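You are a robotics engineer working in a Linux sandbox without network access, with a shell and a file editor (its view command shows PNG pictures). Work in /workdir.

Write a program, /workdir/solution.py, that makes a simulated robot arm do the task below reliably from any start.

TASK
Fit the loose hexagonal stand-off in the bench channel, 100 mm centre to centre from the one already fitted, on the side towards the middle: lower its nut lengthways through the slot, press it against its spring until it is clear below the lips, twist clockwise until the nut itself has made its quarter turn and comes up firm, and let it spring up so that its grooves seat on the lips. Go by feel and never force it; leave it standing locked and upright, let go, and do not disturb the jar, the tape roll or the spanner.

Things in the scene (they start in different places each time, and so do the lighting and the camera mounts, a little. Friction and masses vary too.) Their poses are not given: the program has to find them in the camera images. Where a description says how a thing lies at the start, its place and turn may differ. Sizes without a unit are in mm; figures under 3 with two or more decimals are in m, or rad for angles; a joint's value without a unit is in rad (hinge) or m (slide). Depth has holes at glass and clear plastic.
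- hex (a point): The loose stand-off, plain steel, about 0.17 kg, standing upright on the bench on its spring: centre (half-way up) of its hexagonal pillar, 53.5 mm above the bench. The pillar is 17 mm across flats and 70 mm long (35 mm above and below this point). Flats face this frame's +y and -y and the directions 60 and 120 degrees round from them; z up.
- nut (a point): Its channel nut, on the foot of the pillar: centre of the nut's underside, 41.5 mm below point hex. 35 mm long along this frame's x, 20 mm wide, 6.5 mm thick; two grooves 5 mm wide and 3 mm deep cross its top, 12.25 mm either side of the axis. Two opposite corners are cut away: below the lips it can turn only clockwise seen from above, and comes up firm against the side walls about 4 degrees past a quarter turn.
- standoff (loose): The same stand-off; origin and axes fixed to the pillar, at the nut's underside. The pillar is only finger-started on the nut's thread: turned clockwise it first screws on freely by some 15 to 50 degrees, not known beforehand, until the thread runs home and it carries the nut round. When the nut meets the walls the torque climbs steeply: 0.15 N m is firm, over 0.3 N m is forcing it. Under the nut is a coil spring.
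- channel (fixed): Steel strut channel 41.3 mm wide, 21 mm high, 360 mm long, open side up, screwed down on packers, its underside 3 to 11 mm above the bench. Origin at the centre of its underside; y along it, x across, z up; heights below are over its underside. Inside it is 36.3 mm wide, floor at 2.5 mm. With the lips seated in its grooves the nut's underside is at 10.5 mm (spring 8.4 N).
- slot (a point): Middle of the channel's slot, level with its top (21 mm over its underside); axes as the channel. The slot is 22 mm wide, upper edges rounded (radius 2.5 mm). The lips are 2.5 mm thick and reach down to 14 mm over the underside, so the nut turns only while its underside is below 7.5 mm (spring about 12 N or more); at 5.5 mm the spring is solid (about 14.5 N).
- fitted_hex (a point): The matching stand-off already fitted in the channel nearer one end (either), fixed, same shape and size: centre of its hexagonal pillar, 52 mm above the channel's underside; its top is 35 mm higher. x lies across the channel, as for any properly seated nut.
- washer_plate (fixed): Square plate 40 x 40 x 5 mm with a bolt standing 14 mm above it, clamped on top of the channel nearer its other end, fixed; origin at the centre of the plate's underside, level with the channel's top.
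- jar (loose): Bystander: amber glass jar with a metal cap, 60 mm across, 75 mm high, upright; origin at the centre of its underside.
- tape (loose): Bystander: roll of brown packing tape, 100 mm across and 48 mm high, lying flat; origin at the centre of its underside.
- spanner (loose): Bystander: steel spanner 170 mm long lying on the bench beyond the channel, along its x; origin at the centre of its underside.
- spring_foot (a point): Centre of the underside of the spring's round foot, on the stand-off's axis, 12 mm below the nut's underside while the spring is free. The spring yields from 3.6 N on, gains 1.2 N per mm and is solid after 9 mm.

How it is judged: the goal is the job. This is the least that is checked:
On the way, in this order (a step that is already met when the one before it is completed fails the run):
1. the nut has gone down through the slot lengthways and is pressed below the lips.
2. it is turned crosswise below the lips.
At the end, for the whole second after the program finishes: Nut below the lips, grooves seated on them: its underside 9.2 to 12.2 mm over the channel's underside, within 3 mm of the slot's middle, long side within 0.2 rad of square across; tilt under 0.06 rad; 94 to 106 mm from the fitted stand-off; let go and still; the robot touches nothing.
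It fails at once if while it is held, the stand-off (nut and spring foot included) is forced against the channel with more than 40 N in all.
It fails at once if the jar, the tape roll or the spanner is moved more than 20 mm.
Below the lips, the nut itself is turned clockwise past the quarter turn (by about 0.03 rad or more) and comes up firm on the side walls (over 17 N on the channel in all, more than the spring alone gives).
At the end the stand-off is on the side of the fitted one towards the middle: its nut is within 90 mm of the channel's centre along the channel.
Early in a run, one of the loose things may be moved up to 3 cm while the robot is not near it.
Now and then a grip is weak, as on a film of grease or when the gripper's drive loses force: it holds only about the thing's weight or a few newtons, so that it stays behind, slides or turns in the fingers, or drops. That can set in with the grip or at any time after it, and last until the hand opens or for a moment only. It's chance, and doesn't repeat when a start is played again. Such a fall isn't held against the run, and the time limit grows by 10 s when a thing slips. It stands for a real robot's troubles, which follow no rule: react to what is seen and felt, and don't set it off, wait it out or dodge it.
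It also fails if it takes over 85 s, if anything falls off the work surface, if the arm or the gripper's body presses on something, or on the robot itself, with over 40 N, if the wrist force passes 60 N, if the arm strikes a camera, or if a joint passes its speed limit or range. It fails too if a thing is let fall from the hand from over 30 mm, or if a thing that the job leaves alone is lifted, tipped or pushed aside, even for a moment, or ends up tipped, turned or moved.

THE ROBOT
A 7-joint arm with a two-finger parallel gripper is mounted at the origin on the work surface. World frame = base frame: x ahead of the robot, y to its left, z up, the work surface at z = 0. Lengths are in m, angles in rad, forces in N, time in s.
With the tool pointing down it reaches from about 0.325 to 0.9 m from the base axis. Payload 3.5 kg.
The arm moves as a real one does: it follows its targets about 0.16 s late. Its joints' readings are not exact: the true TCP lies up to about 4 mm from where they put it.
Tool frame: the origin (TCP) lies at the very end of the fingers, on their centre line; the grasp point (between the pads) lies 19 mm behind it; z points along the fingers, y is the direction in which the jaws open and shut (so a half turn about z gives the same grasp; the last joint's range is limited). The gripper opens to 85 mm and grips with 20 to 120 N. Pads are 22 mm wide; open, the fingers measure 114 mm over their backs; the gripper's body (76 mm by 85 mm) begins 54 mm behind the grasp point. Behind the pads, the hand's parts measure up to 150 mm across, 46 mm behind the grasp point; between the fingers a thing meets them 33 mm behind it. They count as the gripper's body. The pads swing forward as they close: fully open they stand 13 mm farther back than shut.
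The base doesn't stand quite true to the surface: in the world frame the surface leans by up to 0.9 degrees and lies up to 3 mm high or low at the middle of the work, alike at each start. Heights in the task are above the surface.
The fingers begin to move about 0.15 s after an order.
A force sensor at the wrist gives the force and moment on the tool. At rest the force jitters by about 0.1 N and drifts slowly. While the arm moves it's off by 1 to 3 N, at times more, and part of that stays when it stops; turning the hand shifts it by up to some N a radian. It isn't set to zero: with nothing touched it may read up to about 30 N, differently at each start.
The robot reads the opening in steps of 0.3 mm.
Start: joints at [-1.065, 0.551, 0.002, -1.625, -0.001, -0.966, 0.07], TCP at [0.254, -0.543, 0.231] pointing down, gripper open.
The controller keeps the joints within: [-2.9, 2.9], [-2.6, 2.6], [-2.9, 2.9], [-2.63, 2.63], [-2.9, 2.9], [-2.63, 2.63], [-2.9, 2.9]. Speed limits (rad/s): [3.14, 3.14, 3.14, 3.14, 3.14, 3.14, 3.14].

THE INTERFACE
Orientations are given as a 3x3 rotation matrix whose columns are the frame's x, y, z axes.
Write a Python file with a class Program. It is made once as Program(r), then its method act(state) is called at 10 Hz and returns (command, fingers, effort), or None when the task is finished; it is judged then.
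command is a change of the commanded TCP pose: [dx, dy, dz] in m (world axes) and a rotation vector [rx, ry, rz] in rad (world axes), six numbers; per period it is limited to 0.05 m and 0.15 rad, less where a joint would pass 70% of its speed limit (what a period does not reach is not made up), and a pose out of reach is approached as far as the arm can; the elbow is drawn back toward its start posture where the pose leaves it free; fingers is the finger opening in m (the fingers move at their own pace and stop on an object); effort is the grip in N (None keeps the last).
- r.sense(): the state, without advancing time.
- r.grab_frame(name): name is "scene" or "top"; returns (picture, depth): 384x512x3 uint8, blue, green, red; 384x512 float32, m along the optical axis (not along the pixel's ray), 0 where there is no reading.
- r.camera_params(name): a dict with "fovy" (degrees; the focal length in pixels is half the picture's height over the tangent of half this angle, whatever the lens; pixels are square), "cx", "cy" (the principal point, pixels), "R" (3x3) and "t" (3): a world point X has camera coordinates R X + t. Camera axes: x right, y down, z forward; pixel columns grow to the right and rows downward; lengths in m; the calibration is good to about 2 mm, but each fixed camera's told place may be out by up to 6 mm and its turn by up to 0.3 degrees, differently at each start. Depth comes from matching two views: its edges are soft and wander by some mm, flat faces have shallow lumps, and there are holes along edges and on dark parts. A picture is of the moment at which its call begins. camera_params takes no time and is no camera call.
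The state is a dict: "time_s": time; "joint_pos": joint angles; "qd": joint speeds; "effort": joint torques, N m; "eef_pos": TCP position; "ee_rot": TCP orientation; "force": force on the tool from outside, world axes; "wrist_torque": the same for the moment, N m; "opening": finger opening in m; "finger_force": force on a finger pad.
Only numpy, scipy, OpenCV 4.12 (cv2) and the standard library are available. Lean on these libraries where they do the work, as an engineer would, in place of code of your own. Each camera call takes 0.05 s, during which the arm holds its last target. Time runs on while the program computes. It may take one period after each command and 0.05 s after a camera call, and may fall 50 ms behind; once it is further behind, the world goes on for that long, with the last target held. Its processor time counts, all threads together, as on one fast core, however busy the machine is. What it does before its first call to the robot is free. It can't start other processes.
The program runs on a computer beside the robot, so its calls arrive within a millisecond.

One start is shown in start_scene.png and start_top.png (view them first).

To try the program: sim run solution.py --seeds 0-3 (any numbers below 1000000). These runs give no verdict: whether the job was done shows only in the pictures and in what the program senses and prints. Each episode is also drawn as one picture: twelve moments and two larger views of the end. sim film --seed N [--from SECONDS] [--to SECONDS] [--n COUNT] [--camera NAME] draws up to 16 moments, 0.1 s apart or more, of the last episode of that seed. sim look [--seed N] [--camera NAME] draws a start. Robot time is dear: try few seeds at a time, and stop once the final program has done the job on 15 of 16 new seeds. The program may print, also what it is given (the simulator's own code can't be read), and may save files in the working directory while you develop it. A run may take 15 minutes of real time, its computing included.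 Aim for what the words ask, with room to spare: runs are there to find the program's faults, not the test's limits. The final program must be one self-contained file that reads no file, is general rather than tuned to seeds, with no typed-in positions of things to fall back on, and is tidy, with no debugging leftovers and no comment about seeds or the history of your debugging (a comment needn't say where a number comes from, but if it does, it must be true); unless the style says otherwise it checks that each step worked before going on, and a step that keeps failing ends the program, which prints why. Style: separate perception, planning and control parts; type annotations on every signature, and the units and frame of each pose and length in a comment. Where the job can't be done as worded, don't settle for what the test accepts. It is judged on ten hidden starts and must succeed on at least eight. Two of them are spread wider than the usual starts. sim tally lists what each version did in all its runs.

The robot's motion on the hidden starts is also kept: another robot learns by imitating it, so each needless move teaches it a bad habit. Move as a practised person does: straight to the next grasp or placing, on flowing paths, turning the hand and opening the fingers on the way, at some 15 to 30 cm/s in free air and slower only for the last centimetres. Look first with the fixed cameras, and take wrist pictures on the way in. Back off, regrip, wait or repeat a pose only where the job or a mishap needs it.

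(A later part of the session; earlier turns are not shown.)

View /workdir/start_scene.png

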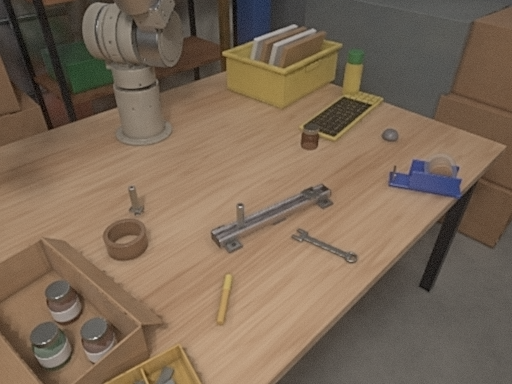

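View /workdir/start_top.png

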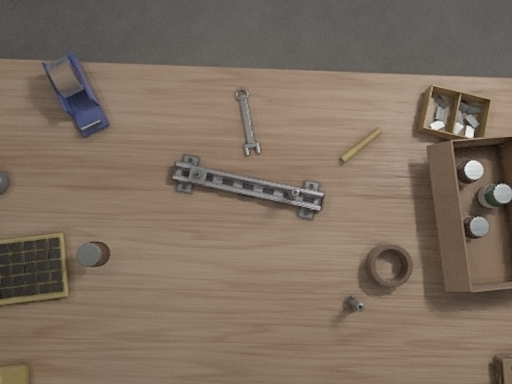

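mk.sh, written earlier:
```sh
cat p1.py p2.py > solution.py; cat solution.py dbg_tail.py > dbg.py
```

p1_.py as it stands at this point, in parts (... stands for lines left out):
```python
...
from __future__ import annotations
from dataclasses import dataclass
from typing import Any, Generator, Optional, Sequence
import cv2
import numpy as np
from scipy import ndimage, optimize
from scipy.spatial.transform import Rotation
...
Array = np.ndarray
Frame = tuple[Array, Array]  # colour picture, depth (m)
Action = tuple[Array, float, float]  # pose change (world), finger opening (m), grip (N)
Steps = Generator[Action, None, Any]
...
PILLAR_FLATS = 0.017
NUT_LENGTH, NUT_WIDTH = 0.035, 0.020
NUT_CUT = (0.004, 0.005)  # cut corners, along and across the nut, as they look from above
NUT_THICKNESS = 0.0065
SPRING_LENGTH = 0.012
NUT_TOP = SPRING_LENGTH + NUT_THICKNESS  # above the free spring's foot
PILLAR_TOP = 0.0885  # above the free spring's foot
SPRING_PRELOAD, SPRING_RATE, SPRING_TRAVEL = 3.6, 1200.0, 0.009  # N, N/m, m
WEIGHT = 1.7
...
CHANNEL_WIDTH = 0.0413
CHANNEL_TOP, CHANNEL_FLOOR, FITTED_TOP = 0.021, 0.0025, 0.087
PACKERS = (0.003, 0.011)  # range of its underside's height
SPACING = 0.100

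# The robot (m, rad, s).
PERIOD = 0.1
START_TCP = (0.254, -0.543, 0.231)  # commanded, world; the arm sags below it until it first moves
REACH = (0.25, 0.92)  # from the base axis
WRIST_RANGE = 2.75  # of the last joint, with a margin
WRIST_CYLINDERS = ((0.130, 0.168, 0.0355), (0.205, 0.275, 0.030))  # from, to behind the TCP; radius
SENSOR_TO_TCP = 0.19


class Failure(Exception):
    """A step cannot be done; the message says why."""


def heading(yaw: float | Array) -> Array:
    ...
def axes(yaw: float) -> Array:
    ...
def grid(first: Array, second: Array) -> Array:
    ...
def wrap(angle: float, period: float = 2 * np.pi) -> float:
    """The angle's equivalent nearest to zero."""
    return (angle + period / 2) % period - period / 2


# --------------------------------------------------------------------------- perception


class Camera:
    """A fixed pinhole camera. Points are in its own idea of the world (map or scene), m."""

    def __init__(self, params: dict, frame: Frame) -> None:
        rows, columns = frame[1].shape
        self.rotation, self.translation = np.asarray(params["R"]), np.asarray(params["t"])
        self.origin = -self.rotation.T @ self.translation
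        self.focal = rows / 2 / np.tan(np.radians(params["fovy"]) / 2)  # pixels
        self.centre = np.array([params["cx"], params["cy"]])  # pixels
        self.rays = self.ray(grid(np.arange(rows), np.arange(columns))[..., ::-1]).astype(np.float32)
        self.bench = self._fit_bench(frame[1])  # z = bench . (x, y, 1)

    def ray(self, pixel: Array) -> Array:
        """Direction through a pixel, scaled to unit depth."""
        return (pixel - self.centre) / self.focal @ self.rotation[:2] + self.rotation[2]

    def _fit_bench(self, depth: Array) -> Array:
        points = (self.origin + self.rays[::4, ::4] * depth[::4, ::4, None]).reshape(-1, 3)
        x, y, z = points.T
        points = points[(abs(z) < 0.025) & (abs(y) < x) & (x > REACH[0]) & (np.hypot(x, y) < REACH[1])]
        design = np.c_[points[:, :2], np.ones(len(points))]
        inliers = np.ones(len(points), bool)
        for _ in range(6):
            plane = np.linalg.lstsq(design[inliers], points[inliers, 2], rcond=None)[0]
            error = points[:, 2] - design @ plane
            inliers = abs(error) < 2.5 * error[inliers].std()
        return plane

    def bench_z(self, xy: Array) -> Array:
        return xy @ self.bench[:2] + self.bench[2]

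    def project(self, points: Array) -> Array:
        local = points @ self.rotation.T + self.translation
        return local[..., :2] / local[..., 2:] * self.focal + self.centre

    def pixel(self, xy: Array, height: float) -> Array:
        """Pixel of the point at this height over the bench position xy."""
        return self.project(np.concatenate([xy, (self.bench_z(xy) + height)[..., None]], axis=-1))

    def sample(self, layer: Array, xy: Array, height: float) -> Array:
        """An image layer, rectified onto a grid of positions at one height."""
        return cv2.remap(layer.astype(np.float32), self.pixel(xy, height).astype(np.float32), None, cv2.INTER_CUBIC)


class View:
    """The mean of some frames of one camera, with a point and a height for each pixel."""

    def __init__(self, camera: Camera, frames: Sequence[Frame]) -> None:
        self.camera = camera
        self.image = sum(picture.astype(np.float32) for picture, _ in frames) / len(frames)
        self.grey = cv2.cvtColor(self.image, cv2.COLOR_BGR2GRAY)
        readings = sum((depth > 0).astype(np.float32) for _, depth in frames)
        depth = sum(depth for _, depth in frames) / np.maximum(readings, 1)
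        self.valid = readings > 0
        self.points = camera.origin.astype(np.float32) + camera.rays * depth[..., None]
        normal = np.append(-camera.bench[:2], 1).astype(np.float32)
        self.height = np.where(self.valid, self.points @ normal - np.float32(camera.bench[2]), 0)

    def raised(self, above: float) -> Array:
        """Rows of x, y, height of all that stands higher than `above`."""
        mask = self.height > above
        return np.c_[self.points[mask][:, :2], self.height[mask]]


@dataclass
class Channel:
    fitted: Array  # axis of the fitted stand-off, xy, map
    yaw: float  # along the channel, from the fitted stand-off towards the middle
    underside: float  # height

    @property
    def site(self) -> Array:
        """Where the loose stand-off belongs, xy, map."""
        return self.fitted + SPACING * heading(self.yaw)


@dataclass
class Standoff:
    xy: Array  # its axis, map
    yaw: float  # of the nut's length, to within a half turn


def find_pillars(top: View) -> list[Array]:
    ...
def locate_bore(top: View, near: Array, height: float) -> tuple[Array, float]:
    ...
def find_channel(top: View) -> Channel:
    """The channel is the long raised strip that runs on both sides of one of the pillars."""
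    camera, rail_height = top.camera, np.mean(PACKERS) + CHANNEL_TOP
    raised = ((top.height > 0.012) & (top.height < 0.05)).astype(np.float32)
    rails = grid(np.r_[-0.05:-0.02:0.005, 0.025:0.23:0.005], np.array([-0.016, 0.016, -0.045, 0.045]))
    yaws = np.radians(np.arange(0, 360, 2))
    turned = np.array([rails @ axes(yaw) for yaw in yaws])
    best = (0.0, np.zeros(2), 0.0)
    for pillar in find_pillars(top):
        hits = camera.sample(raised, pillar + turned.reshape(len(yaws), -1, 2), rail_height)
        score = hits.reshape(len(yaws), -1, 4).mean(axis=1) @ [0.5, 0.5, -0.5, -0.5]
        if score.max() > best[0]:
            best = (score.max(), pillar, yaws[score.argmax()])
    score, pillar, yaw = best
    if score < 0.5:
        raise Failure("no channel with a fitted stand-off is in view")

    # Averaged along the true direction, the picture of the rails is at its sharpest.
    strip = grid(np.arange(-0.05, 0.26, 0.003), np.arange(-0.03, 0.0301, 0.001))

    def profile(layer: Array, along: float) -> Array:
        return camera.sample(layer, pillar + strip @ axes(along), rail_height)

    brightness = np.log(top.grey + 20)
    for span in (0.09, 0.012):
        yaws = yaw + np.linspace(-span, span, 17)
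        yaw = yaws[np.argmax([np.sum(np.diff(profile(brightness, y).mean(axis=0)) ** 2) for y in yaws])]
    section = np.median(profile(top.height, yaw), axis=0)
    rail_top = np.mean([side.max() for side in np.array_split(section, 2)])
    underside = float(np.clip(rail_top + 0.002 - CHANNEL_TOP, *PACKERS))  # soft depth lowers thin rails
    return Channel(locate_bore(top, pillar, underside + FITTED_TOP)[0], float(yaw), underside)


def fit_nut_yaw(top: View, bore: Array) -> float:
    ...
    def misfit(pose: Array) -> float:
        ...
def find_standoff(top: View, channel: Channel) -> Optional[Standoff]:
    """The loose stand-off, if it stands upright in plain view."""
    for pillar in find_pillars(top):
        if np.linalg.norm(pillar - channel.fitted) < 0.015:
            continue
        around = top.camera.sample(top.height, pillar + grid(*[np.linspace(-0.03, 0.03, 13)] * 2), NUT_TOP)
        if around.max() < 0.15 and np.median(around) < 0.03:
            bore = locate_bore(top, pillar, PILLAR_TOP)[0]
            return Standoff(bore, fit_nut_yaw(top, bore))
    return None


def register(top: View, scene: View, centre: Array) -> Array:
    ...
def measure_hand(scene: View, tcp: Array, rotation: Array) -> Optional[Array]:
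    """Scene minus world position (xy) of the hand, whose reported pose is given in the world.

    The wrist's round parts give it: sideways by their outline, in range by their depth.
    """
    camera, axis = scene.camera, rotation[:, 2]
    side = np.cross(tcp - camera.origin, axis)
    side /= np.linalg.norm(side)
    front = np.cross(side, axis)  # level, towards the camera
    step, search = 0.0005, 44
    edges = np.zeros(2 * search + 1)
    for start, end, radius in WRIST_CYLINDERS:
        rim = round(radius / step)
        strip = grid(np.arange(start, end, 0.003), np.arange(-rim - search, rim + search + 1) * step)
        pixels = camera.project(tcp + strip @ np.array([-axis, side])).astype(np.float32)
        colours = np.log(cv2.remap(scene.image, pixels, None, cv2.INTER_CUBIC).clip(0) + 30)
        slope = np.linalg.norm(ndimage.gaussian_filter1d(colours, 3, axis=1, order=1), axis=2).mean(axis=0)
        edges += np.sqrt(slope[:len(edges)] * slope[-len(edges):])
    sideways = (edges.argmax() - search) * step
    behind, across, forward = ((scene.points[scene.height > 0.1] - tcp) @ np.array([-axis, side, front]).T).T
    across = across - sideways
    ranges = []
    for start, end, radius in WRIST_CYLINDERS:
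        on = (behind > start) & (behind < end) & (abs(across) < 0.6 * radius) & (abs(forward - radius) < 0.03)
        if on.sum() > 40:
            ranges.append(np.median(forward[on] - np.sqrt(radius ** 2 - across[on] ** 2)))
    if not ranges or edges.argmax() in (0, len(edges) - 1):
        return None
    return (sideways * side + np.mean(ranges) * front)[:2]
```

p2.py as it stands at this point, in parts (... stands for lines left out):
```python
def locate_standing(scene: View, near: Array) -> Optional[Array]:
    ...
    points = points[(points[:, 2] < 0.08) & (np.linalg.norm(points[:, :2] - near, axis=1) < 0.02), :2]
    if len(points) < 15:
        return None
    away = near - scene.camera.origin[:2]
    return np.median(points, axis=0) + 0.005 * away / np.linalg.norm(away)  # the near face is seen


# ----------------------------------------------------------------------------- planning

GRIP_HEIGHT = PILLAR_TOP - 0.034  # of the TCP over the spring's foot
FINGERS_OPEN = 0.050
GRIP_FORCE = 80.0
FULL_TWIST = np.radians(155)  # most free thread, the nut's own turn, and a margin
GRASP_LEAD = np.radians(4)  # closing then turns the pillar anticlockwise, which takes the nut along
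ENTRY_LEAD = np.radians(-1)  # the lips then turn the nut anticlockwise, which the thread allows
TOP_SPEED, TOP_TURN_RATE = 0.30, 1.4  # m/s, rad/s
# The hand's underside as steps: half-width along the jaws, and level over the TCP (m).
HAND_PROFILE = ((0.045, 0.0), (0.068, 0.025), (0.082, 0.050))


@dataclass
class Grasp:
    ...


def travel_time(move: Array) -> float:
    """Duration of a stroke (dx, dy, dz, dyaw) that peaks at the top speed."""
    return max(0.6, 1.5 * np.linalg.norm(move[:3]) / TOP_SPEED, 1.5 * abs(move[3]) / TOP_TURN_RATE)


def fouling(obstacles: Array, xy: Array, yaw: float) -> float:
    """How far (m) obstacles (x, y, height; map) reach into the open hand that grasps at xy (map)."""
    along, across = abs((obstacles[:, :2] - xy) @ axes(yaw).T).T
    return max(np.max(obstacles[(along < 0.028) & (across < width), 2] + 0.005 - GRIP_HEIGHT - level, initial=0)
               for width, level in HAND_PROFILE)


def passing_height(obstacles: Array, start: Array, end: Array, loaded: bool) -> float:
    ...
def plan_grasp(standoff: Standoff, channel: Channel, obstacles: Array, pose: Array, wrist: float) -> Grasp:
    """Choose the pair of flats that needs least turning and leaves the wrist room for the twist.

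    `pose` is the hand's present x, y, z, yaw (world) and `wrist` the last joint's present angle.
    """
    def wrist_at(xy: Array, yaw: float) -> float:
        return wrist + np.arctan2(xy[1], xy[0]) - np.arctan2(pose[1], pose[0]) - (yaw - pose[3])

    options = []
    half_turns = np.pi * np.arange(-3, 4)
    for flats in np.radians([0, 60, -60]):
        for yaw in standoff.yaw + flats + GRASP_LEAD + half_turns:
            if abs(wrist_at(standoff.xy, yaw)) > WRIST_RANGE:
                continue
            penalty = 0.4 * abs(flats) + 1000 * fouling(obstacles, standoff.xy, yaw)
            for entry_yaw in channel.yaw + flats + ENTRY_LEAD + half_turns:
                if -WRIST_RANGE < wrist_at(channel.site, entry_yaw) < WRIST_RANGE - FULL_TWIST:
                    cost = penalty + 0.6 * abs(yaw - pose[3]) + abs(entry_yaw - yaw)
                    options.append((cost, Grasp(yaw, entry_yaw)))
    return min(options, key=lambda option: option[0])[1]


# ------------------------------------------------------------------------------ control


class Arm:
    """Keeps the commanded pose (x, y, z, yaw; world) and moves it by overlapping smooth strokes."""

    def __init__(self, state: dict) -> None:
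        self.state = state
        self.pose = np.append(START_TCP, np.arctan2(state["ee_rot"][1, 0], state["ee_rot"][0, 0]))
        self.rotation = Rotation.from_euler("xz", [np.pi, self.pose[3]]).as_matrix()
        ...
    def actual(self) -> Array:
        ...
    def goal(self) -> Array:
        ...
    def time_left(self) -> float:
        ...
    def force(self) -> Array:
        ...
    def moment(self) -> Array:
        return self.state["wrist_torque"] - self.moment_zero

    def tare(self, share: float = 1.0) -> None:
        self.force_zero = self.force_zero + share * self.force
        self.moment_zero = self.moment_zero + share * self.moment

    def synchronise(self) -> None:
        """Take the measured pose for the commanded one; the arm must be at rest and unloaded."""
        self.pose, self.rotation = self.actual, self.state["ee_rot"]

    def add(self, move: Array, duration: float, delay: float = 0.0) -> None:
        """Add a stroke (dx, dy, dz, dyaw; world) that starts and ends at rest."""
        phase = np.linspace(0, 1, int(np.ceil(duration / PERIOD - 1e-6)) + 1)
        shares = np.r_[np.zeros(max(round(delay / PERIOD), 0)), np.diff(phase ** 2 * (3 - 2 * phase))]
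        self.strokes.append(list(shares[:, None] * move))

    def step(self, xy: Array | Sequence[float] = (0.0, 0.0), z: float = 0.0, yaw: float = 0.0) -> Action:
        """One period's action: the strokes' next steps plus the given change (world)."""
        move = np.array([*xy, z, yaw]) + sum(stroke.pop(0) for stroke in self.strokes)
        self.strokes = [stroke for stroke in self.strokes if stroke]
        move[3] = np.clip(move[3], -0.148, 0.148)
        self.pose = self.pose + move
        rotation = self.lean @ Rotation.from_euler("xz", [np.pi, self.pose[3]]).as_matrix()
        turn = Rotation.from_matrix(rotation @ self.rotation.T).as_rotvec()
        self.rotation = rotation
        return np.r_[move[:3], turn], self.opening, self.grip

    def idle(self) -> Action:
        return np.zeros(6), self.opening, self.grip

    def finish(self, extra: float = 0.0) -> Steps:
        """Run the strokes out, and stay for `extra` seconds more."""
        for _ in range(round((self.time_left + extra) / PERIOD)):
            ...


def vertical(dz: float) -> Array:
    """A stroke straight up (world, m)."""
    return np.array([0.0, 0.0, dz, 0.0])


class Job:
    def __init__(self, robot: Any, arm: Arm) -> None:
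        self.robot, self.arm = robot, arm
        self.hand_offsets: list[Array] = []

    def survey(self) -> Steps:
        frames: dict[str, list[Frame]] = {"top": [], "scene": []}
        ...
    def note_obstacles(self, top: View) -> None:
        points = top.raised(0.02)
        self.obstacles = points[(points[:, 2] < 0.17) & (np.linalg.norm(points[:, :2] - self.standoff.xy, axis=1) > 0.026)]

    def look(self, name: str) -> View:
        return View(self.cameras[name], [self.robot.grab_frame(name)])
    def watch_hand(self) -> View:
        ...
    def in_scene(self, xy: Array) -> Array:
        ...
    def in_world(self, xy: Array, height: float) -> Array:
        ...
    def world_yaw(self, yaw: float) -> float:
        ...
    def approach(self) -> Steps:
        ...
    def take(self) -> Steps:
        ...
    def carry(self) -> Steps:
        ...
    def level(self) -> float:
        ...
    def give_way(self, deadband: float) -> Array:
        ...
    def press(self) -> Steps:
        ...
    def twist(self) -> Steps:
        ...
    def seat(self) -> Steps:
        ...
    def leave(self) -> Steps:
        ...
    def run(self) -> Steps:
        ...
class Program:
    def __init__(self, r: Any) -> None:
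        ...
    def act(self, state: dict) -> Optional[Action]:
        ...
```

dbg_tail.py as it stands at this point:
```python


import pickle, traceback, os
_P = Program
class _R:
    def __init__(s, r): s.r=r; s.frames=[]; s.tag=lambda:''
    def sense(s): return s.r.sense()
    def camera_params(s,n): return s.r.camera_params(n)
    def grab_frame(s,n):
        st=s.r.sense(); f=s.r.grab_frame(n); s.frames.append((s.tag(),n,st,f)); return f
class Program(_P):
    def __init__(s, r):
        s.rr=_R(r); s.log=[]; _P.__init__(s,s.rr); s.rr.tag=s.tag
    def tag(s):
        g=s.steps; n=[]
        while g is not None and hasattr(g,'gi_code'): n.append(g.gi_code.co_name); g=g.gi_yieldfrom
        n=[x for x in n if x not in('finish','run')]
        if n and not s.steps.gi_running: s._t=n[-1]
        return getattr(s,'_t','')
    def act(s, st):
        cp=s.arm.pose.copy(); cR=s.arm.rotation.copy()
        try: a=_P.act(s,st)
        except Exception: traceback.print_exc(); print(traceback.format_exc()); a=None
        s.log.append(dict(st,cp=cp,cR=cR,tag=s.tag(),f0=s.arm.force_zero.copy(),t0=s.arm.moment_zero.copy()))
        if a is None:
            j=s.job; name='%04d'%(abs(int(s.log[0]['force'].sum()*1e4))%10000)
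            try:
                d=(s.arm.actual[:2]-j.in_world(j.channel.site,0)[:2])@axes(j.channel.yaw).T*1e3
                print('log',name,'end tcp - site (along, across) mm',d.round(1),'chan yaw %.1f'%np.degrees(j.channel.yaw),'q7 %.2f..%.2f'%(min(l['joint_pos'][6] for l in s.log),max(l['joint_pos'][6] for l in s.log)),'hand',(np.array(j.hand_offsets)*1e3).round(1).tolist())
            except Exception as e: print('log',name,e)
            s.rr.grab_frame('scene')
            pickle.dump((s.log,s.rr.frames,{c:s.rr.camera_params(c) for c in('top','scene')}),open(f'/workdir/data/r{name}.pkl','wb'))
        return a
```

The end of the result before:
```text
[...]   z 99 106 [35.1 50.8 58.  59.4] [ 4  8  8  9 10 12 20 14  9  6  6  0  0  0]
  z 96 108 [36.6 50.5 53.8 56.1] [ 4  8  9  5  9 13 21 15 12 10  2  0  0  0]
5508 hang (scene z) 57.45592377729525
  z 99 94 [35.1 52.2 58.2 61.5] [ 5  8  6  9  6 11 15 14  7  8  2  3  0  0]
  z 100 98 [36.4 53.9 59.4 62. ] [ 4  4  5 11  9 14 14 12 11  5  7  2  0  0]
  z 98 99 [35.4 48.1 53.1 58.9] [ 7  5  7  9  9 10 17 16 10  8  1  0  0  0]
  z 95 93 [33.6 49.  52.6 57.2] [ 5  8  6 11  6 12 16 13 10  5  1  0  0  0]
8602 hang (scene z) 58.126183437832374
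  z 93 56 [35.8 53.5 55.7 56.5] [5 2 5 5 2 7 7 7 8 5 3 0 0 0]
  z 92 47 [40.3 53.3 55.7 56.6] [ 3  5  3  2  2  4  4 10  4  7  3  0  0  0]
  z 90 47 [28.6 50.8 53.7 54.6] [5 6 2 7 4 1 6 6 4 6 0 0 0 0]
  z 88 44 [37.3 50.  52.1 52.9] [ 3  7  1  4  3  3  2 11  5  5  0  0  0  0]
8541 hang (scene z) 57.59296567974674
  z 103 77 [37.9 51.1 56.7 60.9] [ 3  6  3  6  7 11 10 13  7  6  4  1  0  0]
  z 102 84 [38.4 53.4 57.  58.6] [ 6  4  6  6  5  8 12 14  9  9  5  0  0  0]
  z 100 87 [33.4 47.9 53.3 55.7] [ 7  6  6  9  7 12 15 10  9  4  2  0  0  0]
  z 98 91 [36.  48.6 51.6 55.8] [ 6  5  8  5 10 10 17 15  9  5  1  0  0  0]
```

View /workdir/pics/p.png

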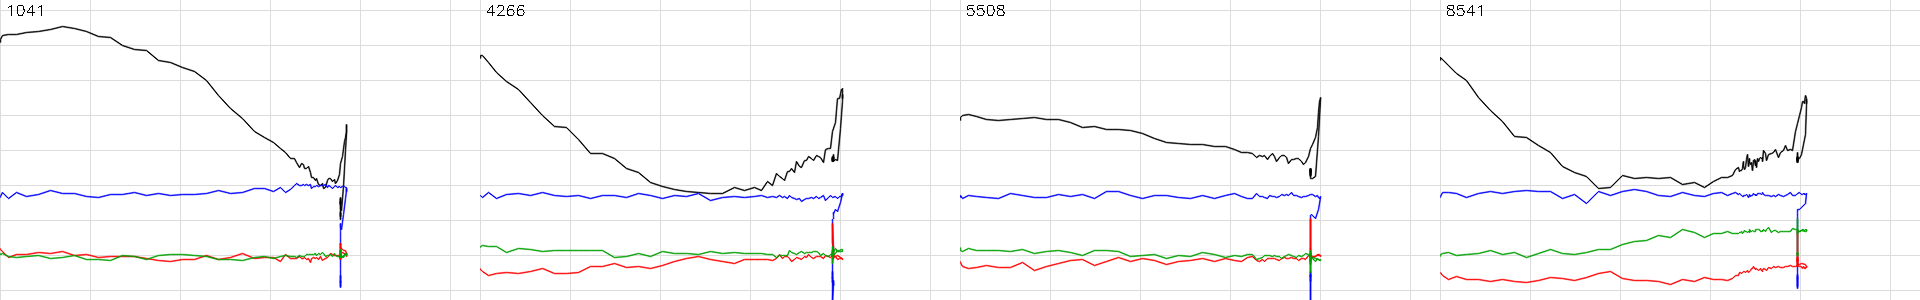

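```bash
cd /workdir; cp p1_.py p1.py; python3 - <<'E'
s=open('p1.py').read()
s=s.replace("WRIST_CYLINDERS = ((0.130, 0.168, 0.0355), (0.205, 0.275, 0.030))  # from, to behind the TCP; radius\nSENSOR_TO_TCP = 0.19",
"WRIST_CYLINDERS = ((0.132, 0.165, 0.036), (0.210, 0.270, 0.0305))  # from, to behind the TCP; radius\nHAND_SIGHT_BIAS = (0.002, 0.002)  # the fingers are this far right of, and beyond, where the wrist shows them\nSENSOR_TO_TCP = 0.20")
s=s.replace("""    side = np.cross(tcp - camera.origin, axis)
    side /= np.linalg.norm(side)
    front = np.cross(side, axis)  # level, towards the camera
""","""    side = np.cross(axis, tcp - camera.origin)  # to the right in the picture
    side /= np.linalg.norm(side)
    front = np.cross(axis, side)  # level, towards the camera
""")
s=s.replace("""        colours = np.log(""","""        if not 0 < pixels[..., 0].min() < pixels[..., 0].max() < scene.image.shape[1]:
            return None
        colours = np.log(""")
s=s.replace("return (sideways * side + np.mean(ranges) * front)[:2]","return ((sideways + HAND_SIGHT_BIAS[0]) * side + (np.mean(ranges) - HAND_SIGHT_BIAS[1]) * front)[:2]")
s=s.replace("rail_top + 0.002 -","rail_top + 0.003 -")
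s=s.replace("""    yaw: float  # of the nut's length, to within a half turn
""","""    yaw: float  # of the nut's length, to within a half turn
    base: float = 0.0  # height of what it stands on
""")
s=s.replace("""        if around.max() < 0.15 and np.median(around) < 0.03:
            bore""","""        if around.max() > 0.15:
            continue
        along, across = (pillar - channel.fitted) @ axes(channel.yaw).T
        if abs(across) < 0.008 and 0 < along < 2 * SPACING:  # it stands in the slot
            base = channel.underside + CHANNEL_FLOOR
            return Standoff(locate_bore(top, pillar, base + PILLAR_TOP)[0], channel.yaw, base)
        if np.median(around) < 0.03:
            bore""")
s+='''def track(before: View, now: View, xy: Array, base: float) -> Optional[Array]:
    """Where the stand-off that stood at xy, on height `base`, in `before` stands `now` (both scene)."""
    camera, fine, search = now.camera, 5, 16  # subsamples per pixel, pixels
    foot, top = camera.pixel(xy, base + SPRING_LENGTH / 2), camera.pixel(xy, base + PILLAR_TOP)
    middle, half = np.round((foot + top) / 2), np.ceil(abs(top - foot) / 2).astype(int) + 6
    template, window = (np.log(cv2.getRectSubPix(view.image, tuple(2 * reach + 1), tuple(middle)) + 20)
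                        for view, reach in ((before, half), (now, half + search)))
    ends = np.round(np.array([foot, top]) - middle + half).astype(int)
    outline = cv2.line(np.zeros(template.shape[:2], np.float32), tuple(ends[0]), tuple(ends[1]), 1.0, 9)
    score = cv2.matchTemplate(window, template, cv2.TM_CCOEFF_NORMED, mask=outline)
    _, quality, _, place = cv2.minMaxLoc(cv2.resize(score, None, fx=fine, fy=fine, interpolation=cv2.INTER_LANCZOS4))
    if not quality > 0.65:
        return None
    shift = (np.array(place) + 0.5) / fine - 0.5 - search
    height = base + PILLAR_TOP / 2
    per_mm = camera.pixel(xy + 0.001 * np.eye(2), height) - camera.pixel(xy, height)
    return xy + 0.001 * np.linalg.solve(per_mm.T, shift)


def pillar_stands(scene: View, xy: Array, base: float) -> bool:
    """Whether depth shows an upright pillar on height `base` at xy (scene)."""
    points = scene.raised(base + 0.04)
    heights = points[np.linalg.norm(points[:, :2] - xy, axis=1) < 0.016, 2] - base
    return min(np.sum(heights < 0.06), np.sum((heights > 0.06) & (heights < 0.08))) >= 6


def lowest_height(scene: View, xy: Array, above: float) -> Optional[float]:
    """Height of the lowest part, over height `above`, of what hangs at xy (scene)."""
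    points = scene.raised(above)
    heights = points[(np.linalg.norm(points[:, :2] - xy, axis=1) < 0.018) & (points[:, 2] < 0.25), 2]
    return float(np.sort(heights)[3]) if len(heights) > 20 else None


class Eyes:
    """What the two cameras know of the bench, and how their frames relate to the robot's."""

    def __init__(self, robot: Any, frames: dict[str, list[Frame]]) -> None:
        self.robot = robot
        self.cameras = {name: Camera(robot.camera_params(name), taken[0]) for name, taken in frames.items()}
        top, scene = (View(self.cameras[name], frames[name]) for name in ("top", "scene"))
        self.channel = find_channel(top)
        self.map_to_scene = register(top, scene, self.channel.site - [0.06, 0])
        self.bench = (top.camera.bench + scene.camera.bench) / 2  # z = bench . (x, y, 1), world
        self.hand_offsets: list[Array] = []  # scene minus world, xy
        if not self._note_standoff(top, scene):
            raise Failure("no loose stand-off stands in view")

    def _look(self, name: str) -> View:
        return View(self.cameras[name], [self.robot.grab_frame(name)])

    def _note_standoff(self, top: View, scene: View) -> bool:
        standoff = find_standoff(top, self.channel)
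        if standoff is None:
            return False
        self.standoff = standoff
        self.reference = (scene, standoff.xy)  # how it looks to the scene camera when at this xy (map)
        points = top.raised(0.02)
        apart = np.linalg.norm(points[:, :2] - standoff.xy, axis=1) > 0.026
        if not hasattr(self, "obstacles") or True:
            self.obstacles = points[apart & (points[:, 2] < 0.15) & ~near_tall(top)]  # x, y, height; map
        return True

    def look_from_above(self) -> bool:
        """Find the stand-off anew; False if it isn't seen standing."""
        return self._note_standoff(self._look("top"), self._look("scene"))

    def watch_hand(self) -> tuple[View, Array]:
        """Take a scene picture, learn the hand's offset from it, and return it with the TCP (world)."""
        state = self.robot.sense()
        scene = self._look("scene")
        offset = measure_hand(scene, state["eef_pos"], state["ee_rot"])
        if offset is not None:
            self.hand_offsets.append(offset)
        return scene, state["eef_pos"]

    def follow_standoff(self) -> bool:
        """Follow the standing stand-off in case it has been shifted; False if it isn't seen."""
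        scene, _ = self.watch_hand()
        before, xy = self.reference
        seen = track(before, scene, self.in_scene(xy), self.standoff.base)
        if seen is None or not pillar_stands(scene, seen, self.standoff.base):
            return False
        if np.linalg.norm(seen - self.in_scene(self.standoff.xy)) > 0.0025:
            self.standoff.xy = xy + seen - self.in_scene(xy)
        return True

    def measure_hang(self, above: float) -> Optional[float]:
        """How far below the TCP the held stand-off ends, as far as it is over height `above`."""
        scene, tcp = self.watch_hand()
        foot = lowest_height(scene, tcp[:2] + self.hand_offset(tcp[:2]), above)
        return None if foot is None else tcp[2] - self.bench_z(tcp[:2]) - foot

    def sees_fitted(self) -> bool:
        """Whether a pillar stands upright at the site."""
        return pillar_stands(self._look("scene"), self.in_scene(self.channel.site), self.channel.underside)

    def bench_z(self, xy: Array) -> float:
        return float(self.bench @ np.append(xy, 1))

    def in_scene(self, xy: Array) -> Array:
        return self.map_to_scene @ np.append(xy, 1)

    def hand_offset(self, xy: Array) -> Array:
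        """Scene minus world near xy; until the hand is seen, the world is taken to be between the cameras."""
        if not self.hand_offsets:
            return (self.in_scene(xy) - xy) / 2
        return np.median(self.hand_offsets[-5:], axis=0)

    def in_world(self, xy: Array, height: float, yaw: float) -> Array:
        """The pose x, y, z, yaw (world) at a height over xy (map)."""
        return np.array([*(self.in_scene(xy) - self.hand_offset(xy)), self.bench_z(xy) + height, yaw])


'''
s=s.replace('''        points = top.raised(0.02)
        apart = np.linalg.norm(points[:, :2] - standoff.xy, axis=1) > 0.026
        if not hasattr(self, "obstacles") or True:
            self.obstacles = points[apart & (points[:, 2] < 0.15) & ~near_tall(top)]  # x, y, height; map
''','''        arm = cv2.dilate((top.height > 0.2).astype(np.uint8), np.ones((13, 13))) > 0
        apart = np.linalg.norm(top.points[..., :2] - standoff.xy, axis=-1) > 0.026
        self.obstacles = np.dstack([top.points[..., :2], top.height])[(top.height > 0.02) & apart & ~arm]
''')
open('p1.py','w').write(s)

s=open('p2.py').read()
s=s[s.index('# ----------------------------------------------------------------------------- planning'):s.index('class Job:')]
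s=s.replace('''GRASP_LEAD = np.radians(4)  # closing then turns the pillar anticlockwise, which takes the nut along
''','').replace(' + GRASP_LEAD','')
s=s.replace('''        self.pose = self.pose + move
''','''        before, self.pose = within_reach(self.pose), self.pose + move
''').replace("np.r_[move[:3], turn]","np.r_[within_reach(self.pose) - before, turn]")
s=s.replace('''def fouling(''','''def within_reach(pose: Array) -> Array:
    """The position x, y, z (world) of a pose, moved out of the zone too near the base."""
    return np.append(pose[:2] * max(1.0, NEAREST / np.hypot(*pose[:2])), pose[2])


def fouling(''')
s=s.replace("TOP_SPEED,","NEAREST = 0.327  # to the base axis that the TCP can come\nTOP_SPEED,",1)
s=s.replace('''    def synchronise(self) -> None:
        """Take the measured pose for the commanded one; the arm must be at rest and unloaded."""
        self.pose, self.rotation = self.actual, self.state["ee_rot"]

''','')
s=s.replace('''    def idle(self)''','''    def steer(self, goal: Array, duration: float) -> None:
        """Bend the strokes under way so that they end at this pose (world)."""
        if abs(goal - self.goal).max() > 1e-4:
            self.add(goal - self.goal, duration)

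    def halt(self) -> Action:
        """Drop all strokes, and press down no further than the hand has come."""
        self.strokes = []
        return self.step(z=max(self.actual[2] - self.pose[2], 0.0))

    def idle(self)''')
s+='''class Wrench:
    pass
'''*0
s+='''def wall_torque(history: list[tuple[float, float]], turn: float, moment: float) -> float:
    """How far the moment about z (N m) stands above its course over the earlier (turn, moment) pairs.

    The sensor's zero wanders smoothly as the hand turns, by more than the walls' torque.
    """
    turns, moments = np.array(history).T
    free = (turns > turn - 0.9) & (turns < turn - 0.12)
    if free.sum() < 6:
        return 0.0
    weights = np.sqrt(np.clip(abs(np.gradient(turns)), 0.005, 0.03))[free]
    return moment - float(np.polyval(np.polyfit(turns[free] - turn, moments[free], 2, w=weights), 0.0))


class Lost(Exception):
    """The stand-off is no longer in the hand."""


class Slipped(Exception):
    """The stand-off is in the channel, but must be gripped and pressed afresh."""


class Job:
    """The sequence of the work; each step is a generator of actions."""

    def __init__(self, robot: Any, arm: Arm) -> None:
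        self.robot, self.arm = robot, arm
        self.eyes: Eyes
        self.entry_yaw = 0.0  # of the hand when the nut lies along the slot, world
        self.hang = GRIP_HEIGHT  # of the spring's foot below the TCP
        self.twist_history: list[tuple[float, float]] = []  # turn from the entry yaw, raw moment about z

    def run(self) -> Steps:
        yield from self.survey()
        for _ in range(ATTEMPTS):
            try:
                yield from self.approach()
                yield from self.close()
                yield from self.carry()
                yield from self.fit()
                yield from self.leave()
                return
            except Lost as loss:
                print(f"Starting over: {loss}.")
                yield from self.find_again()
        raise Failure("the stand-off keeps escaping from the hand")

    def survey(self) -> Steps:
        yield self.arm.idle()
        frames = {name: [self.robot.grab_frame(name) for _ in range(2)] for name in ("top", "scene")}
        self.eyes = Eyes(self.robot, frames)
        slope = self.eyes.bench
        self.arm.lean = Rotation.from_rotvec([slope[1], -slope[0], 0]).as_matrix()

    # Fetching.

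    def approach(self) -> Steps:
        """Swing over the stand-off and down around it, correcting the aim from the pictures on the way."""
        arm, eyes = self.arm, self.eyes
        grasp = plan_grasp(eyes.standoff, eyes.channel, eyes.obstacles, arm.pose, arm.state["joint_pos"][-1])
        self.entry_yaw, flats = grasp.entry_yaw, grasp.yaw - eyes.standoff.yaw

        def target() -> Array:
            yaw = grasp.yaw + wrap(eyes.standoff.yaw + flats - grasp.yaw, np.pi)
            return eyes.in_world(eyes.standoff.xy, eyes.standoff.base + GRIP_HEIGHT, yaw)

        def set_off() -> None:
            last_stretch = eyes.standoff.xy + 0.4 * (arm.pose[:2] - eyes.standoff.xy)
            height = max(passing_height(eyes.obstacles, last_stretch, eyes.standoff.xy, False),
                         eyes.standoff.base + PILLAR_TOP + 0.035)
            drop = vertical(eyes.standoff.base + GRIP_HEIGHT - height)
            move = target() - drop - arm.pose
            arm.strokes = []
            arm.add(move, travel_time(move))
            arm.add(drop, 0.9, travel_time(move) - 0.3)

        set_off()
        arm.opening = FINGERS_OPEN
        top_view_due = True
        while arm.strokes:
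            distance = np.linalg.norm(arm.actual[:2] - arm.goal[:2])
            if top_view_due and 0.17 < distance < 0.24:  # nearer, the arm hides it
                top_view_due = False
                eyes.look_from_above()
            elif 0.45 < arm.time_left < 1.05:
                eyes.follow_standoff()
            if arm.time_left < 0.75 and np.linalg.norm((target() - arm.goal)[:2]) > 0.008:
                set_off()
            arm.steer(target(), max(0.3, arm.time_left - 0.5))
            yield arm.step()
        self.hang = GRIP_HEIGHT

    def close(self) -> Steps:
        """Close the fingers until they hold the pillar."""
        arm = self.arm
        for _ in range(3):
            arm.opening = 0.0
            for _ in range(10):
                yield arm.step()
                if arm.state["finger_force"] > GRIP_FORCE / 2 or arm.state["opening"] < 0.005:
                    break
            self.check_held()
            if arm.state["finger_force"] > GRIP_FORCE / 2:
                return
            print("The grip is weak: closing again.")
            yield from self.open()
        raise Failure("the fingers do not grip firmly")

    def open(self) -> Steps:
        self.arm.opening = FINGERS_OPEN
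        for _ in range(10):
            yield self.arm.step()
            if self.arm.state["opening"] > 0.03:
                return
        raise Failure("the fingers do not open")

    def check_held(self) -> None:
        if not PILLAR_FLATS - 0.004 < self.arm.state["opening"] < PILLAR_FLATS + 0.005:
            raise Lost("the pillar is not between the pads")

    def carry(self) -> Steps:
        """Lift the stand-off and swing it to just over the slot, its nut lengthways."""
        arm, eyes, channel = self.arm, self.eyes, self.eyes.channel
        picked, rim = arm.pose, channel.underside + CHANNEL_TOP
        hover = self.hang + rim + 0.002
        height = max(passing_height(eyes.obstacles, eyes.standoff.xy, channel.site, True), hover + 0.014)
        lift = vertical(height - eyes.standoff.base - self.hang)
        move = eyes.in_world(channel.site, height, self.entry_yaw) - lift - picked
        lifting, swinging = travel_time(lift), travel_time(move)
        arm.add(lift, lifting)
        arm.add(move, swinging, lifting - 0.2)
        arm.add(vertical(hover - height), 0.7, lifting + swinging - 0.4)
        lifted = arm.time_left - lifting - 0.05
        hangs = []
        arm.tare()
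        while arm.strokes:
            self.check_held()
            if np.linalg.norm(arm.force) > 12:
                yield arm.halt()
                break
            if lifted - PERIOD < arm.time_left <= lifted and eyes.standoff.base == 0:
                hang = eyes.measure_hang(0.008)
                if (hang or 0) > self.hang + 0.012 or arm.state["finger_force"] < GRIP_FORCE / 4:
                    yield from self.set_down(picked + vertical(max((hang or 0) - self.hang, 0)))
                    raise Lost("it slid in the fingers on being lifted")
            elif 0.35 < arm.time_left < 0.75:
                hangs.append(eyes.measure_hang(rim + 0.005) or self.hang)
            arm.steer(eyes.in_world(channel.site, hover, self.entry_yaw), max(0.2, arm.time_left - 0.1))
            yield arm.step()
        if len(hangs) < 3 or np.median(hangs) > self.hang + 0.008:
            yield from self.measure_hang()

    def measure_hang(self) -> Steps:
        """Rise clear of the channel, see how far the stand-off now hangs down, and come back over the slot."""
        arm, eyes, channel = self.arm, self.eyes, self.eyes.channel
        rim = channel.underside + CHANNEL_TOP
        rise = vertical(max(eyes.bench_z(channel.site) + rim + PILLAR_TOP + 0.012 - arm.pose[2], 0.02))
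        arm.add(rise, travel_time(rise))
        yield from arm.finish()
        move = eyes.in_world(channel.site, 0.0, self.entry_yaw) - arm.pose
        move[2] = 0
        arm.add(move, travel_time(move))
        hangs = []
        while arm.strokes:
            self.check_held()
            if arm.time_left < 0.45:
                hangs.append(eyes.measure_hang(rim + 0.005) or self.hang)
            yield arm.step()
        self.hang = float(np.median(hangs))
        print(f"The stand-off now hangs {self.hang * 1000:.0f} mm below the fingertips.")
        arm.steer(eyes.in_world(channel.site, self.hang + rim + 0.005, self.entry_yaw), 0.8)
        yield from arm.finish()

    def set_down(self, pose: Array) -> Steps:
        """Stand the stand-off on the bench by feel, expecting it to touch at this pose (world), and let go."""
        arm = self.arm
        arm.strokes = []
        move = pose + vertical(0.008) - arm.pose
        arm.add(move, travel_time(move))
        yield from arm.finish()
        arm.tare()
        for _ in range(30):
            if arm.force[2] > 2.5:
                break
            yield arm.step(z=-0.0012)
        yield arm.halt()
        yield from self.open()

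    def find_again(self) -> Steps:
        """Let go, rise, and find the stand-off: where it stood, or else from above with the arm aside."""
        arm, eyes = self.arm, self.eyes
        yield arm.halt()
        arm.opening = FINGERS_OPEN
        yield from arm.finish(0.3)
        rise = vertical(max(eyes.bench_z(arm.pose[:2]) + PILLAR_TOP + 0.05 - arm.pose[2], 0.0))
        arm.add(rise, travel_time(rise))
        yield from arm.finish(0.2)
        if eyes.follow_standoff():
            return
        aside = np.append(START_TCP, arm.pose[3]) - arm.pose
        aside[:2] *= min(1.0, 0.38 / np.linalg.norm(aside[:2]))
        aside[3] = np.arctan2(*(arm.pose + aside)[1::-1]) - np.arctan2(*arm.pose[1::-1])
        arm.add(aside, travel_time(aside))
        yield from arm.finish(0.2)
        if not eyes.look_from_above():
            raise Failure("the stand-off has fallen over")

    # Fitting.

    def fit(self) -> Steps:
        self.twist_history = []
        for attempt in range(ATTEMPTS):
            try:
                yield from self.regrip() if attempt else self.enter()
                yield from self.twist(np.radians(85 if attempt else 100))
                yield from self.seat()
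                return
            except Slipped as slip:
                print(f"Gripping afresh: {slip}.")
        raise Failure("the nut does not lock in the channel")

    def level(self) -> float:
        """Estimated level of the nut's underside over the channel's underside."""
        channel = self.eyes.channel
        return self.arm.actual[2] - self.hang + SPRING_LENGTH - self.eyes.bench_z(channel.site) - channel.underside

    def give_way(self, deadband: float) -> Array:
        """A step (xy, world) across the channel that yields to a push of more than `deadband` N."""
        across = axes(self.eyes.channel.yaw)[1]
        push = self.arm.force[:2] @ across
        return across * np.clip((push - np.clip(push, -deadband, deadband)) * 8e-5, -4e-4, 4e-4)

    def enter(self) -> Steps:
        """Lower the nut through the slot and press it below the lips, moving off any lip that it meets."""
        arm, across = self.arm, axes(self.eyes.channel.yaw)[1]
        wiggles = np.radians([-4, 8, -12, 16, -20, 24])
        side, stride, wiggled = 0.0, 0.002, 0
        for _ in range(9):
            if (yield from self.press(entering=True)):
                return
            on_foot = self.level() > FOOT_ON_LIP
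            loads = [(arm.force, arm.moment)]
            yield arm.halt()
            loads.append((arm.force, arm.moment))
            arm.add(vertical(0.008 if on_foot else 0.002), 0.3)
            yield arm.step()
            loads.append((arm.force, arm.moment))
            force, moment = np.mean(loads, axis=0)
            lever = SENSOR_TO_TCP + self.hang - SPRING_LENGTH
            contact = (np.array([-moment[1], moment[0]]) - lever * force[:2]) @ across / force[2]
            print(f"Met a lip, {contact * 1000:+.0f} mm across from the axis.")
            if on_foot and abs(contact) < 0.004:
                yield from arm.finish()
                yield from self.measure_hang()
                continue
            shift = np.zeros(4)
            if abs(contact) > 0.004:
                stride *= 0.5 if contact * side < 0 else 1.0
                shift[:2] = -np.sign(contact) * stride * across
            if not on_foot and (abs(contact) < 0.004 or contact * side < 0) and wiggled < len(wiggles):
                shift[3], wiggled = wiggles[wiggled], wiggled + 1  # it spans both lips
                self.entry_yaw += shift[3]
            side = contact
            arm.add(shift, 0.3)
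            yield from arm.finish(0.2)
        raise Failure("the nut does not pass through the slot")

    def press(self, entering: bool) -> Steps:
        """Go down until the spring is nearly solid (True) or, when entering, a lip is met (False)."""
        arm = self.arm
        if entering:
            arm.tare()
        touch = arm.actual[2]  # z of the TCP at which the spring starts to yield, or above that
        while True:
            self.check_held()
            z, level = arm.actual[2], self.level()
            load = arm.force[2] + (0.0 if entering else WEIGHT)
            if entering and level > 0.022 and np.linalg.norm(arm.force) < 1.5:
                arm.tare(0.4)
            touch = min(touch, z + max(load - SPRING_PRELOAD, 0) / SPRING_RATE)
            travel = touch - z
            stiff = load > SPRING_PRELOAD + SPRING_RATE * travel + 3
            if entering and ((stiff and travel < 0.006) or (level > FOOT_ON_LIP and load > 8.5)):
                return False
            if load > 16:  # the spring is solid
                yield arm.halt()
                arm.add(vertical(-0.0002), PERIOD)
                return True
            if load > PRESSED and travel > 0.008:
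                return True
            expected = SPRING_PRELOAD + SPRING_RATE * (CHANNEL_FLOOR + SPRING_LENGTH - level)
            if load < expected - (8.0 if load > 1.5 else 16.0):
                raise Slipped("the spring's force does not build up")
            speed = float(np.clip((PRESSED + 1 - load) * 0.0016, 0.0015, 0.007 if entering else 0.004))
            yield arm.step(self.give_way(0.6), -PERIOD * (0.015 if level > 0.028 else speed))

    def regrip(self) -> Steps:
        """Let the stand-off stand in the channel, take hold of it anew and press it down again."""
        arm, channel = self.arm, self.eyes.channel
        yield arm.halt()
        yield from self.open()
        self.hang = GRIP_HEIGHT
        arm.add(vertical(CHANNEL_FLOOR + SPRING_LENGTH - self.level()), 0.4)
        yield from arm.finish(0.2)
        arm.tare()
        yield from self.close()
        yield from self.press(entering=False)

    def twist(self, free_turn: float) -> Steps:
        """Turn clockwise, briskly for `free_turn` and then by feel, until the nut comes up firm; then ease off."""
        arm, history = self.arm, self.twist_history
        rate, pressing, firm = 0.0, arm.force[2], FIRM_ONSET
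        previous = arm.state["wrist_torque"][2]
        while self.entry_yaw - arm.pose[3] < FULL_TWIST:
            self.check_held()
            turn, moment = self.entry_yaw - arm.actual[3], arm.state["wrist_torque"][2]
            history.append((turn, moment))
            jammed = moment - previous > 0.09 and turn < free_turn - 0.1
            if jammed or arm.force[2] < pressing - 4.5 or np.linalg.norm(arm.force) > 25:
                yield arm.step(yaw=arm.actual[3] - arm.pose[3] + min(0.15 * rate + 0.03, 0.06))
                yield from arm.finish(0.2)
                raise Slipped("the nut catches" if jammed else "the spring's force has changed")
            previous, pressing = moment, pressing + 0.1 * (arm.force[2] - pressing)
            torque = wall_torque(history, turn, moment) if turn > free_turn - 0.1 else 0.0
            if torque > firm:
                eased = yield from self.ease_off()
                print(f"Came up against {eased:.2f} N m after {np.degrees(turn):.0f} degrees.")
                if eased > 0.12:
                    return
                rate, firm, previous = 0.0, firm + 0.04, arm.state["wrist_torque"][2]
                continue
            ahead = free_turn - (self.entry_yaw - arm.pose[3])
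            rate = 0.06 if torque > firm / 2 else min(rate + 0.2, 0.7, 0.14 + 2 * max(ahead, 0))
            yield arm.step(self.give_way(1.5), yaw=-rate * PERIOD)
        raise Failure("the nut does not come up firm")

    def ease_off(self) -> Steps:
        """Stop turning and turn back until the nut is unloaded; returns the torque (N m) that this took off."""
        arm, moments = self.arm, []
        arm.add(np.array([0, 0, 0, 0.065]), 0.3, 0.2)
        for _ in range(7):
            yield arm.step(self.give_way(1.5))
            moments.append(arm.state["wrist_torque"][2])
        turns, earlier = np.array(self.twist_history).T
        free = (turns > turns[-1] - 0.45) & (turns < turns[-1] - 0.1)
        drift = np.polyfit(turns[free], earlier[free], 1)[0] * 0.06 if free.sum() > 3 else 0.0
        return max(moments[:3]) - np.mean(moments[-2:]) - drift

    def seat(self) -> Steps:
        """Let the spring lift the nut until the lips take its force; only the grooves let it rise 3 to 5 mm."""
        arm = self.arm
        start, unloaded = arm.actual[2], arm.force[2] - 8.5
        while arm.force[2] > min(unloaded, 4.0) and arm.actual[2] - start < 0.008:
            self.check_held()
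            yield arm.step(self.give_way(1.5), 0.00035)
        rise = arm.actual[2] - start
        print(f"The nut rose {rise * 1000:.1f} mm.")
        if not 0.003 < rise < 0.0068:
            raise Slipped("the grooves have not seated")

    def leave(self) -> Steps:
        arm = self.arm
        yield from self.open()
        arm.add(vertical(0.075), 0.7)
        yield from arm.finish(0.2)
        if not self.eyes.sees_fitted():
            raise Failure("the stand-off is not seen upright in its place")
        print("The stand-off is fitted.")


class Program:
    def __init__(self, r: Any) -> None:
        self.arm = Arm(r.sense())
        self.job = Job(r, self.arm)
        self.steps = self.job.run()

    def act(self, state: dict) -> Optional[Action]:
        self.arm.state = state
        try:
            return next(self.steps, None)
        except Failure as failure:
            print(f"Stopped: {failure}.")
            return None
'''
s=s.replace('''class Arm:''','''ATTEMPTS = 4
FOOT_ON_LIP = 0.025  # a contact with the nut's underside above this level is the spring's foot on a lip
PRESSED = 13.4  # N: the spring's force with the nut a good mm clear of the lips
FIRM_ONSET = 0.10  # N m: stopped here, the twist runs on to a firm 0.15 or so


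class Arm:''')
open('p2.py','w').write(s)

s=open('dbg_tail.py').read()
a=s.index('    def act(s, st):')
s=s[:a]+'''    def after(s):
        arm=s.arm; e=s.job.eyes; ch=e.channel
        if not any(l['tag']=='seat' for l in s.log): return
        m=np.append(START_TCP,arm.pose[3])-arm.pose; m[:2]*=.4/np.linalg.norm(m[:2]); m[3]=-.6
        arm.add(m,1.5); yield from arm.finish(.2)
        top=View(e.cameras['top'],[s.rr.grab_frame('top') for _ in range(2)])
        P,q=locate_bore(top,ch.site,ch.underside+FITTED_TOP); A=axes(ch.yaw)
        last=lambda t:[l for l in s.log if l['tag']==t][-1]
        W=e.in_world(P,0,0)[:2]
        def err(l):
            R=l['ee_rot']; return ((W-l['eef_pos'][:2])@R[:2,:2]*1e3).round(1), R[:2,1].round(2)
        T=[l['wrist_torque'][2] for l in s.log if l['tag'] in('ease_off',)]
        print('RESULT spacing/across %s q %.2f'%((((P-ch.fitted)@A.T)*1e3).round(1),q),'pillar-tcp(pad,jaw),jawdir: pressed',*err(last('press')),'seated',*err(last('seat')))
    def act(s, st):
        cp=s.arm.pose.copy(); cR=s.arm.rotation.copy()
        if not hasattr(s,'tail'):
            try: a=_P.act(s,st)
            except Exception: print(traceback.format_exc()); a=None
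            s.log.append(dict(st,cp=cp,cR=cR,tag=s.tag(),f0=s.arm.force_zero.copy(),t0=s.arm.moment_zero.copy()))
            if a is not None: return a
            s.rr.grab_frame('scene'); s.tail=s.after(); print('t end %.1f'%st['time_s'])
        s.arm.state=st
        try: a=next(s.tail,None)
        except Exception: print(traceback.format_exc()); a=None
        if a is None:
            name='%04d'%(abs(int(s.log[0]['force'].sum()*1e4))%10000)
            print('log',name,'q7 %.2f..%.2f'%(min(l['joint_pos'][6] for l in s.log),max(l['joint_pos'][6] for l in s.log)),'hangs',getattr(s.job,'_h',''),'pressed',getattr(s.job,'_p',''))
            pickle.dump((s.log,s.rr.frames,{c:s.rr.camera_params(c) for c in('top','scene')}),open(f'/workdir/data/r{name}.pkl','wb'))
        return a
_mh=Eyes.measure_hang; _H=[]
def mh(self,above):
    h=_mh(self,above); _H.append(h and round(float(h-GRIP_HEIGHT)*1e3)); return h
Eyes.measure_hang=mh; Job._h=_H
_pr=Job.press
def press(self,entering):
    r=yield from _pr(self,entering); self._p=getattr(self,'_p',[])+[(round(float(self.level())*1e3,1),round(float(self.arm.force[2]),1))]; return r
Job.press=press
'''
open('dbg_tail.py','w').write(s)
E
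sh mk.sh; sim run dbg.py --seeds 12-17 | grep -v drawn
```

```text
seed 12: ran (33.28 s, 0.23 s of it while the program computed)
  peaks (forces smoothed over 0.04 s; joint_speed as a share of its limit): {'wrist_N': 12.64, 'joint_speed': 0.29}
  printed:
    Starting over: it slid in the fingers on being lifted.
    Met a lip, +3 mm across from the axis.
    Came up against 0.16 N m after 124 degrees.
    The nut rose 4.4 mm.
    The stand-off is fitted.
    t end 30.1
    RESULT spacing/across [99.6 -0.1] q 0.91 pillar-tcp(pad,jaw),jawdir: pressed [ 0.  -0.4] [ 0.96 -0.28] seated [-0.7  0.4] [-0.74 -0.67]
    log 8602 q7 -1.19..0.88 hangs [12, 5, 6, 6, 7, 7] pressed [(20.4, 8.6), (-0.0, 13.5)]
seed 13: ran (26.18 s, 0.23 s of it while the program computed)
  peaks (forces smoothed over 0.04 s; joint_speed as a share of its limit): {'wrist_N': 12.4, 'joint_speed': 0.27}
  printed:
    Came up against 0.23 N m after 128 degrees.
    The nut rose 4.8 mm.
    The stand-off is fitted.
    t end 23.0
    RESULT spacing/across [98.  -0.3] q 0.87 pillar-tcp(pad,jaw),jawdir: pressed [ 2.4 -0. ] [ 0.99 -0.16] seated [ 0.5 -1.6] [-0.7  -0.72]
    log 8541 q7 -1.09..1.02 hangs [9, 5, 8, 9, 4] pressed [(7.2, 13.6)]
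seed 14: ran (23.92 s, 0.17 s of it while the program computed)
  peaks (forces smoothed over 0.04 s; joint_speed as a share of its limit): {'wrist_N': 13.15, 'joint_speed': 0.2}
  printed:
    Came up against 0.18 N m after 117 degrees.
    The nut rose 4.8 mm.
    The stand-off is fitted.
    t end 20.7
    RESULT spacing/across [100.1   0.4] q 0.91 pillar-tcp(pad,jaw),jawdir: pressed [-0.3 -0.7] [ 0.66 -0.75] seated [-1.5  0.5] [-0.95 -0.3 ]
    log 4095 q7 -0.92..1.10 hangs [2, -1, -2, 0, 5] pressed [(6.4, 13.7)]
seed 15: ran (24.52 s, 0.27 s of it while the program computed)
  peaks (forces smoothed over 0.04 s; joint_speed as a share of its limit): {'wrist_N': 13.16, 'joint_speed': 0.21}
  printed:
    Came up against 0.26 N m after 124 degrees.
    The nut rose 4.4 mm.
    The stand-off is fitted.
    t end 21.3
    RESULT spacing/across [101.    0.7] q 0.80 pillar-tcp(pad,jaw),jawdir: pressed [-1.4 -2.2] [ 0.23 -0.97] seated [-1.7  2.2] [-0.95  0.31]
    log 2189 q7 -0.14..1.93 hangs [5, 4, 4, 2, 6] pressed [(6.4, 13.4)]
seed 16: ran (25.11 s, 0.26 s of it while the program computed)
  peaks (forces smoothed over 0.04 s; joint_speed as a share of its limit): {'wrist_N': 12.75, 'joint_speed': 0.3}
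  printed:
    Came up against 0.16 N m after 128 degrees.
    The nut rose 4.6 mm.
    The stand-off is fitted.
    t end 21.9
    RESULT spacing/across [100.8   0.5] q 0.91 pillar-tcp(pad,jaw),jawdir: pressed [ 1.1 -0.9] [ 0.99 -0.11] seated [-1.4 -0.1] [-0.66 -0.75]
    log 0443 q7 -1.38..0.72 hangs [10, 7, 8, 8, 8] pressed [(6.7, 13.6)]
seed 17: ran (26.63 s, 0.18 s of it while the program computed)
  peaks (forces smoothed over 0.04 s; joint_speed as a share of its limit): {'wrist_N': 13.34, 'joint_speed': 0.21}
  printed:
    Came up against 0.22 N m after 141 degrees.
    The nut rose 5.0 mm.
    The stand-off is fitted.
    t end 23.4
    RESULT spacing/across [102.    0.3] q 0.88 pillar-tcp(pad,jaw),jawdir: pressed [ 0.1 -2.5] [ 0.34 -0.94] seated [-2.   0.7] [-0.88  0.47]
    log 8970 q7 -0.19..2.24 hangs [3, 5, 3, 3, 3] pressed [(6.6, 13.5)]
6 run
```

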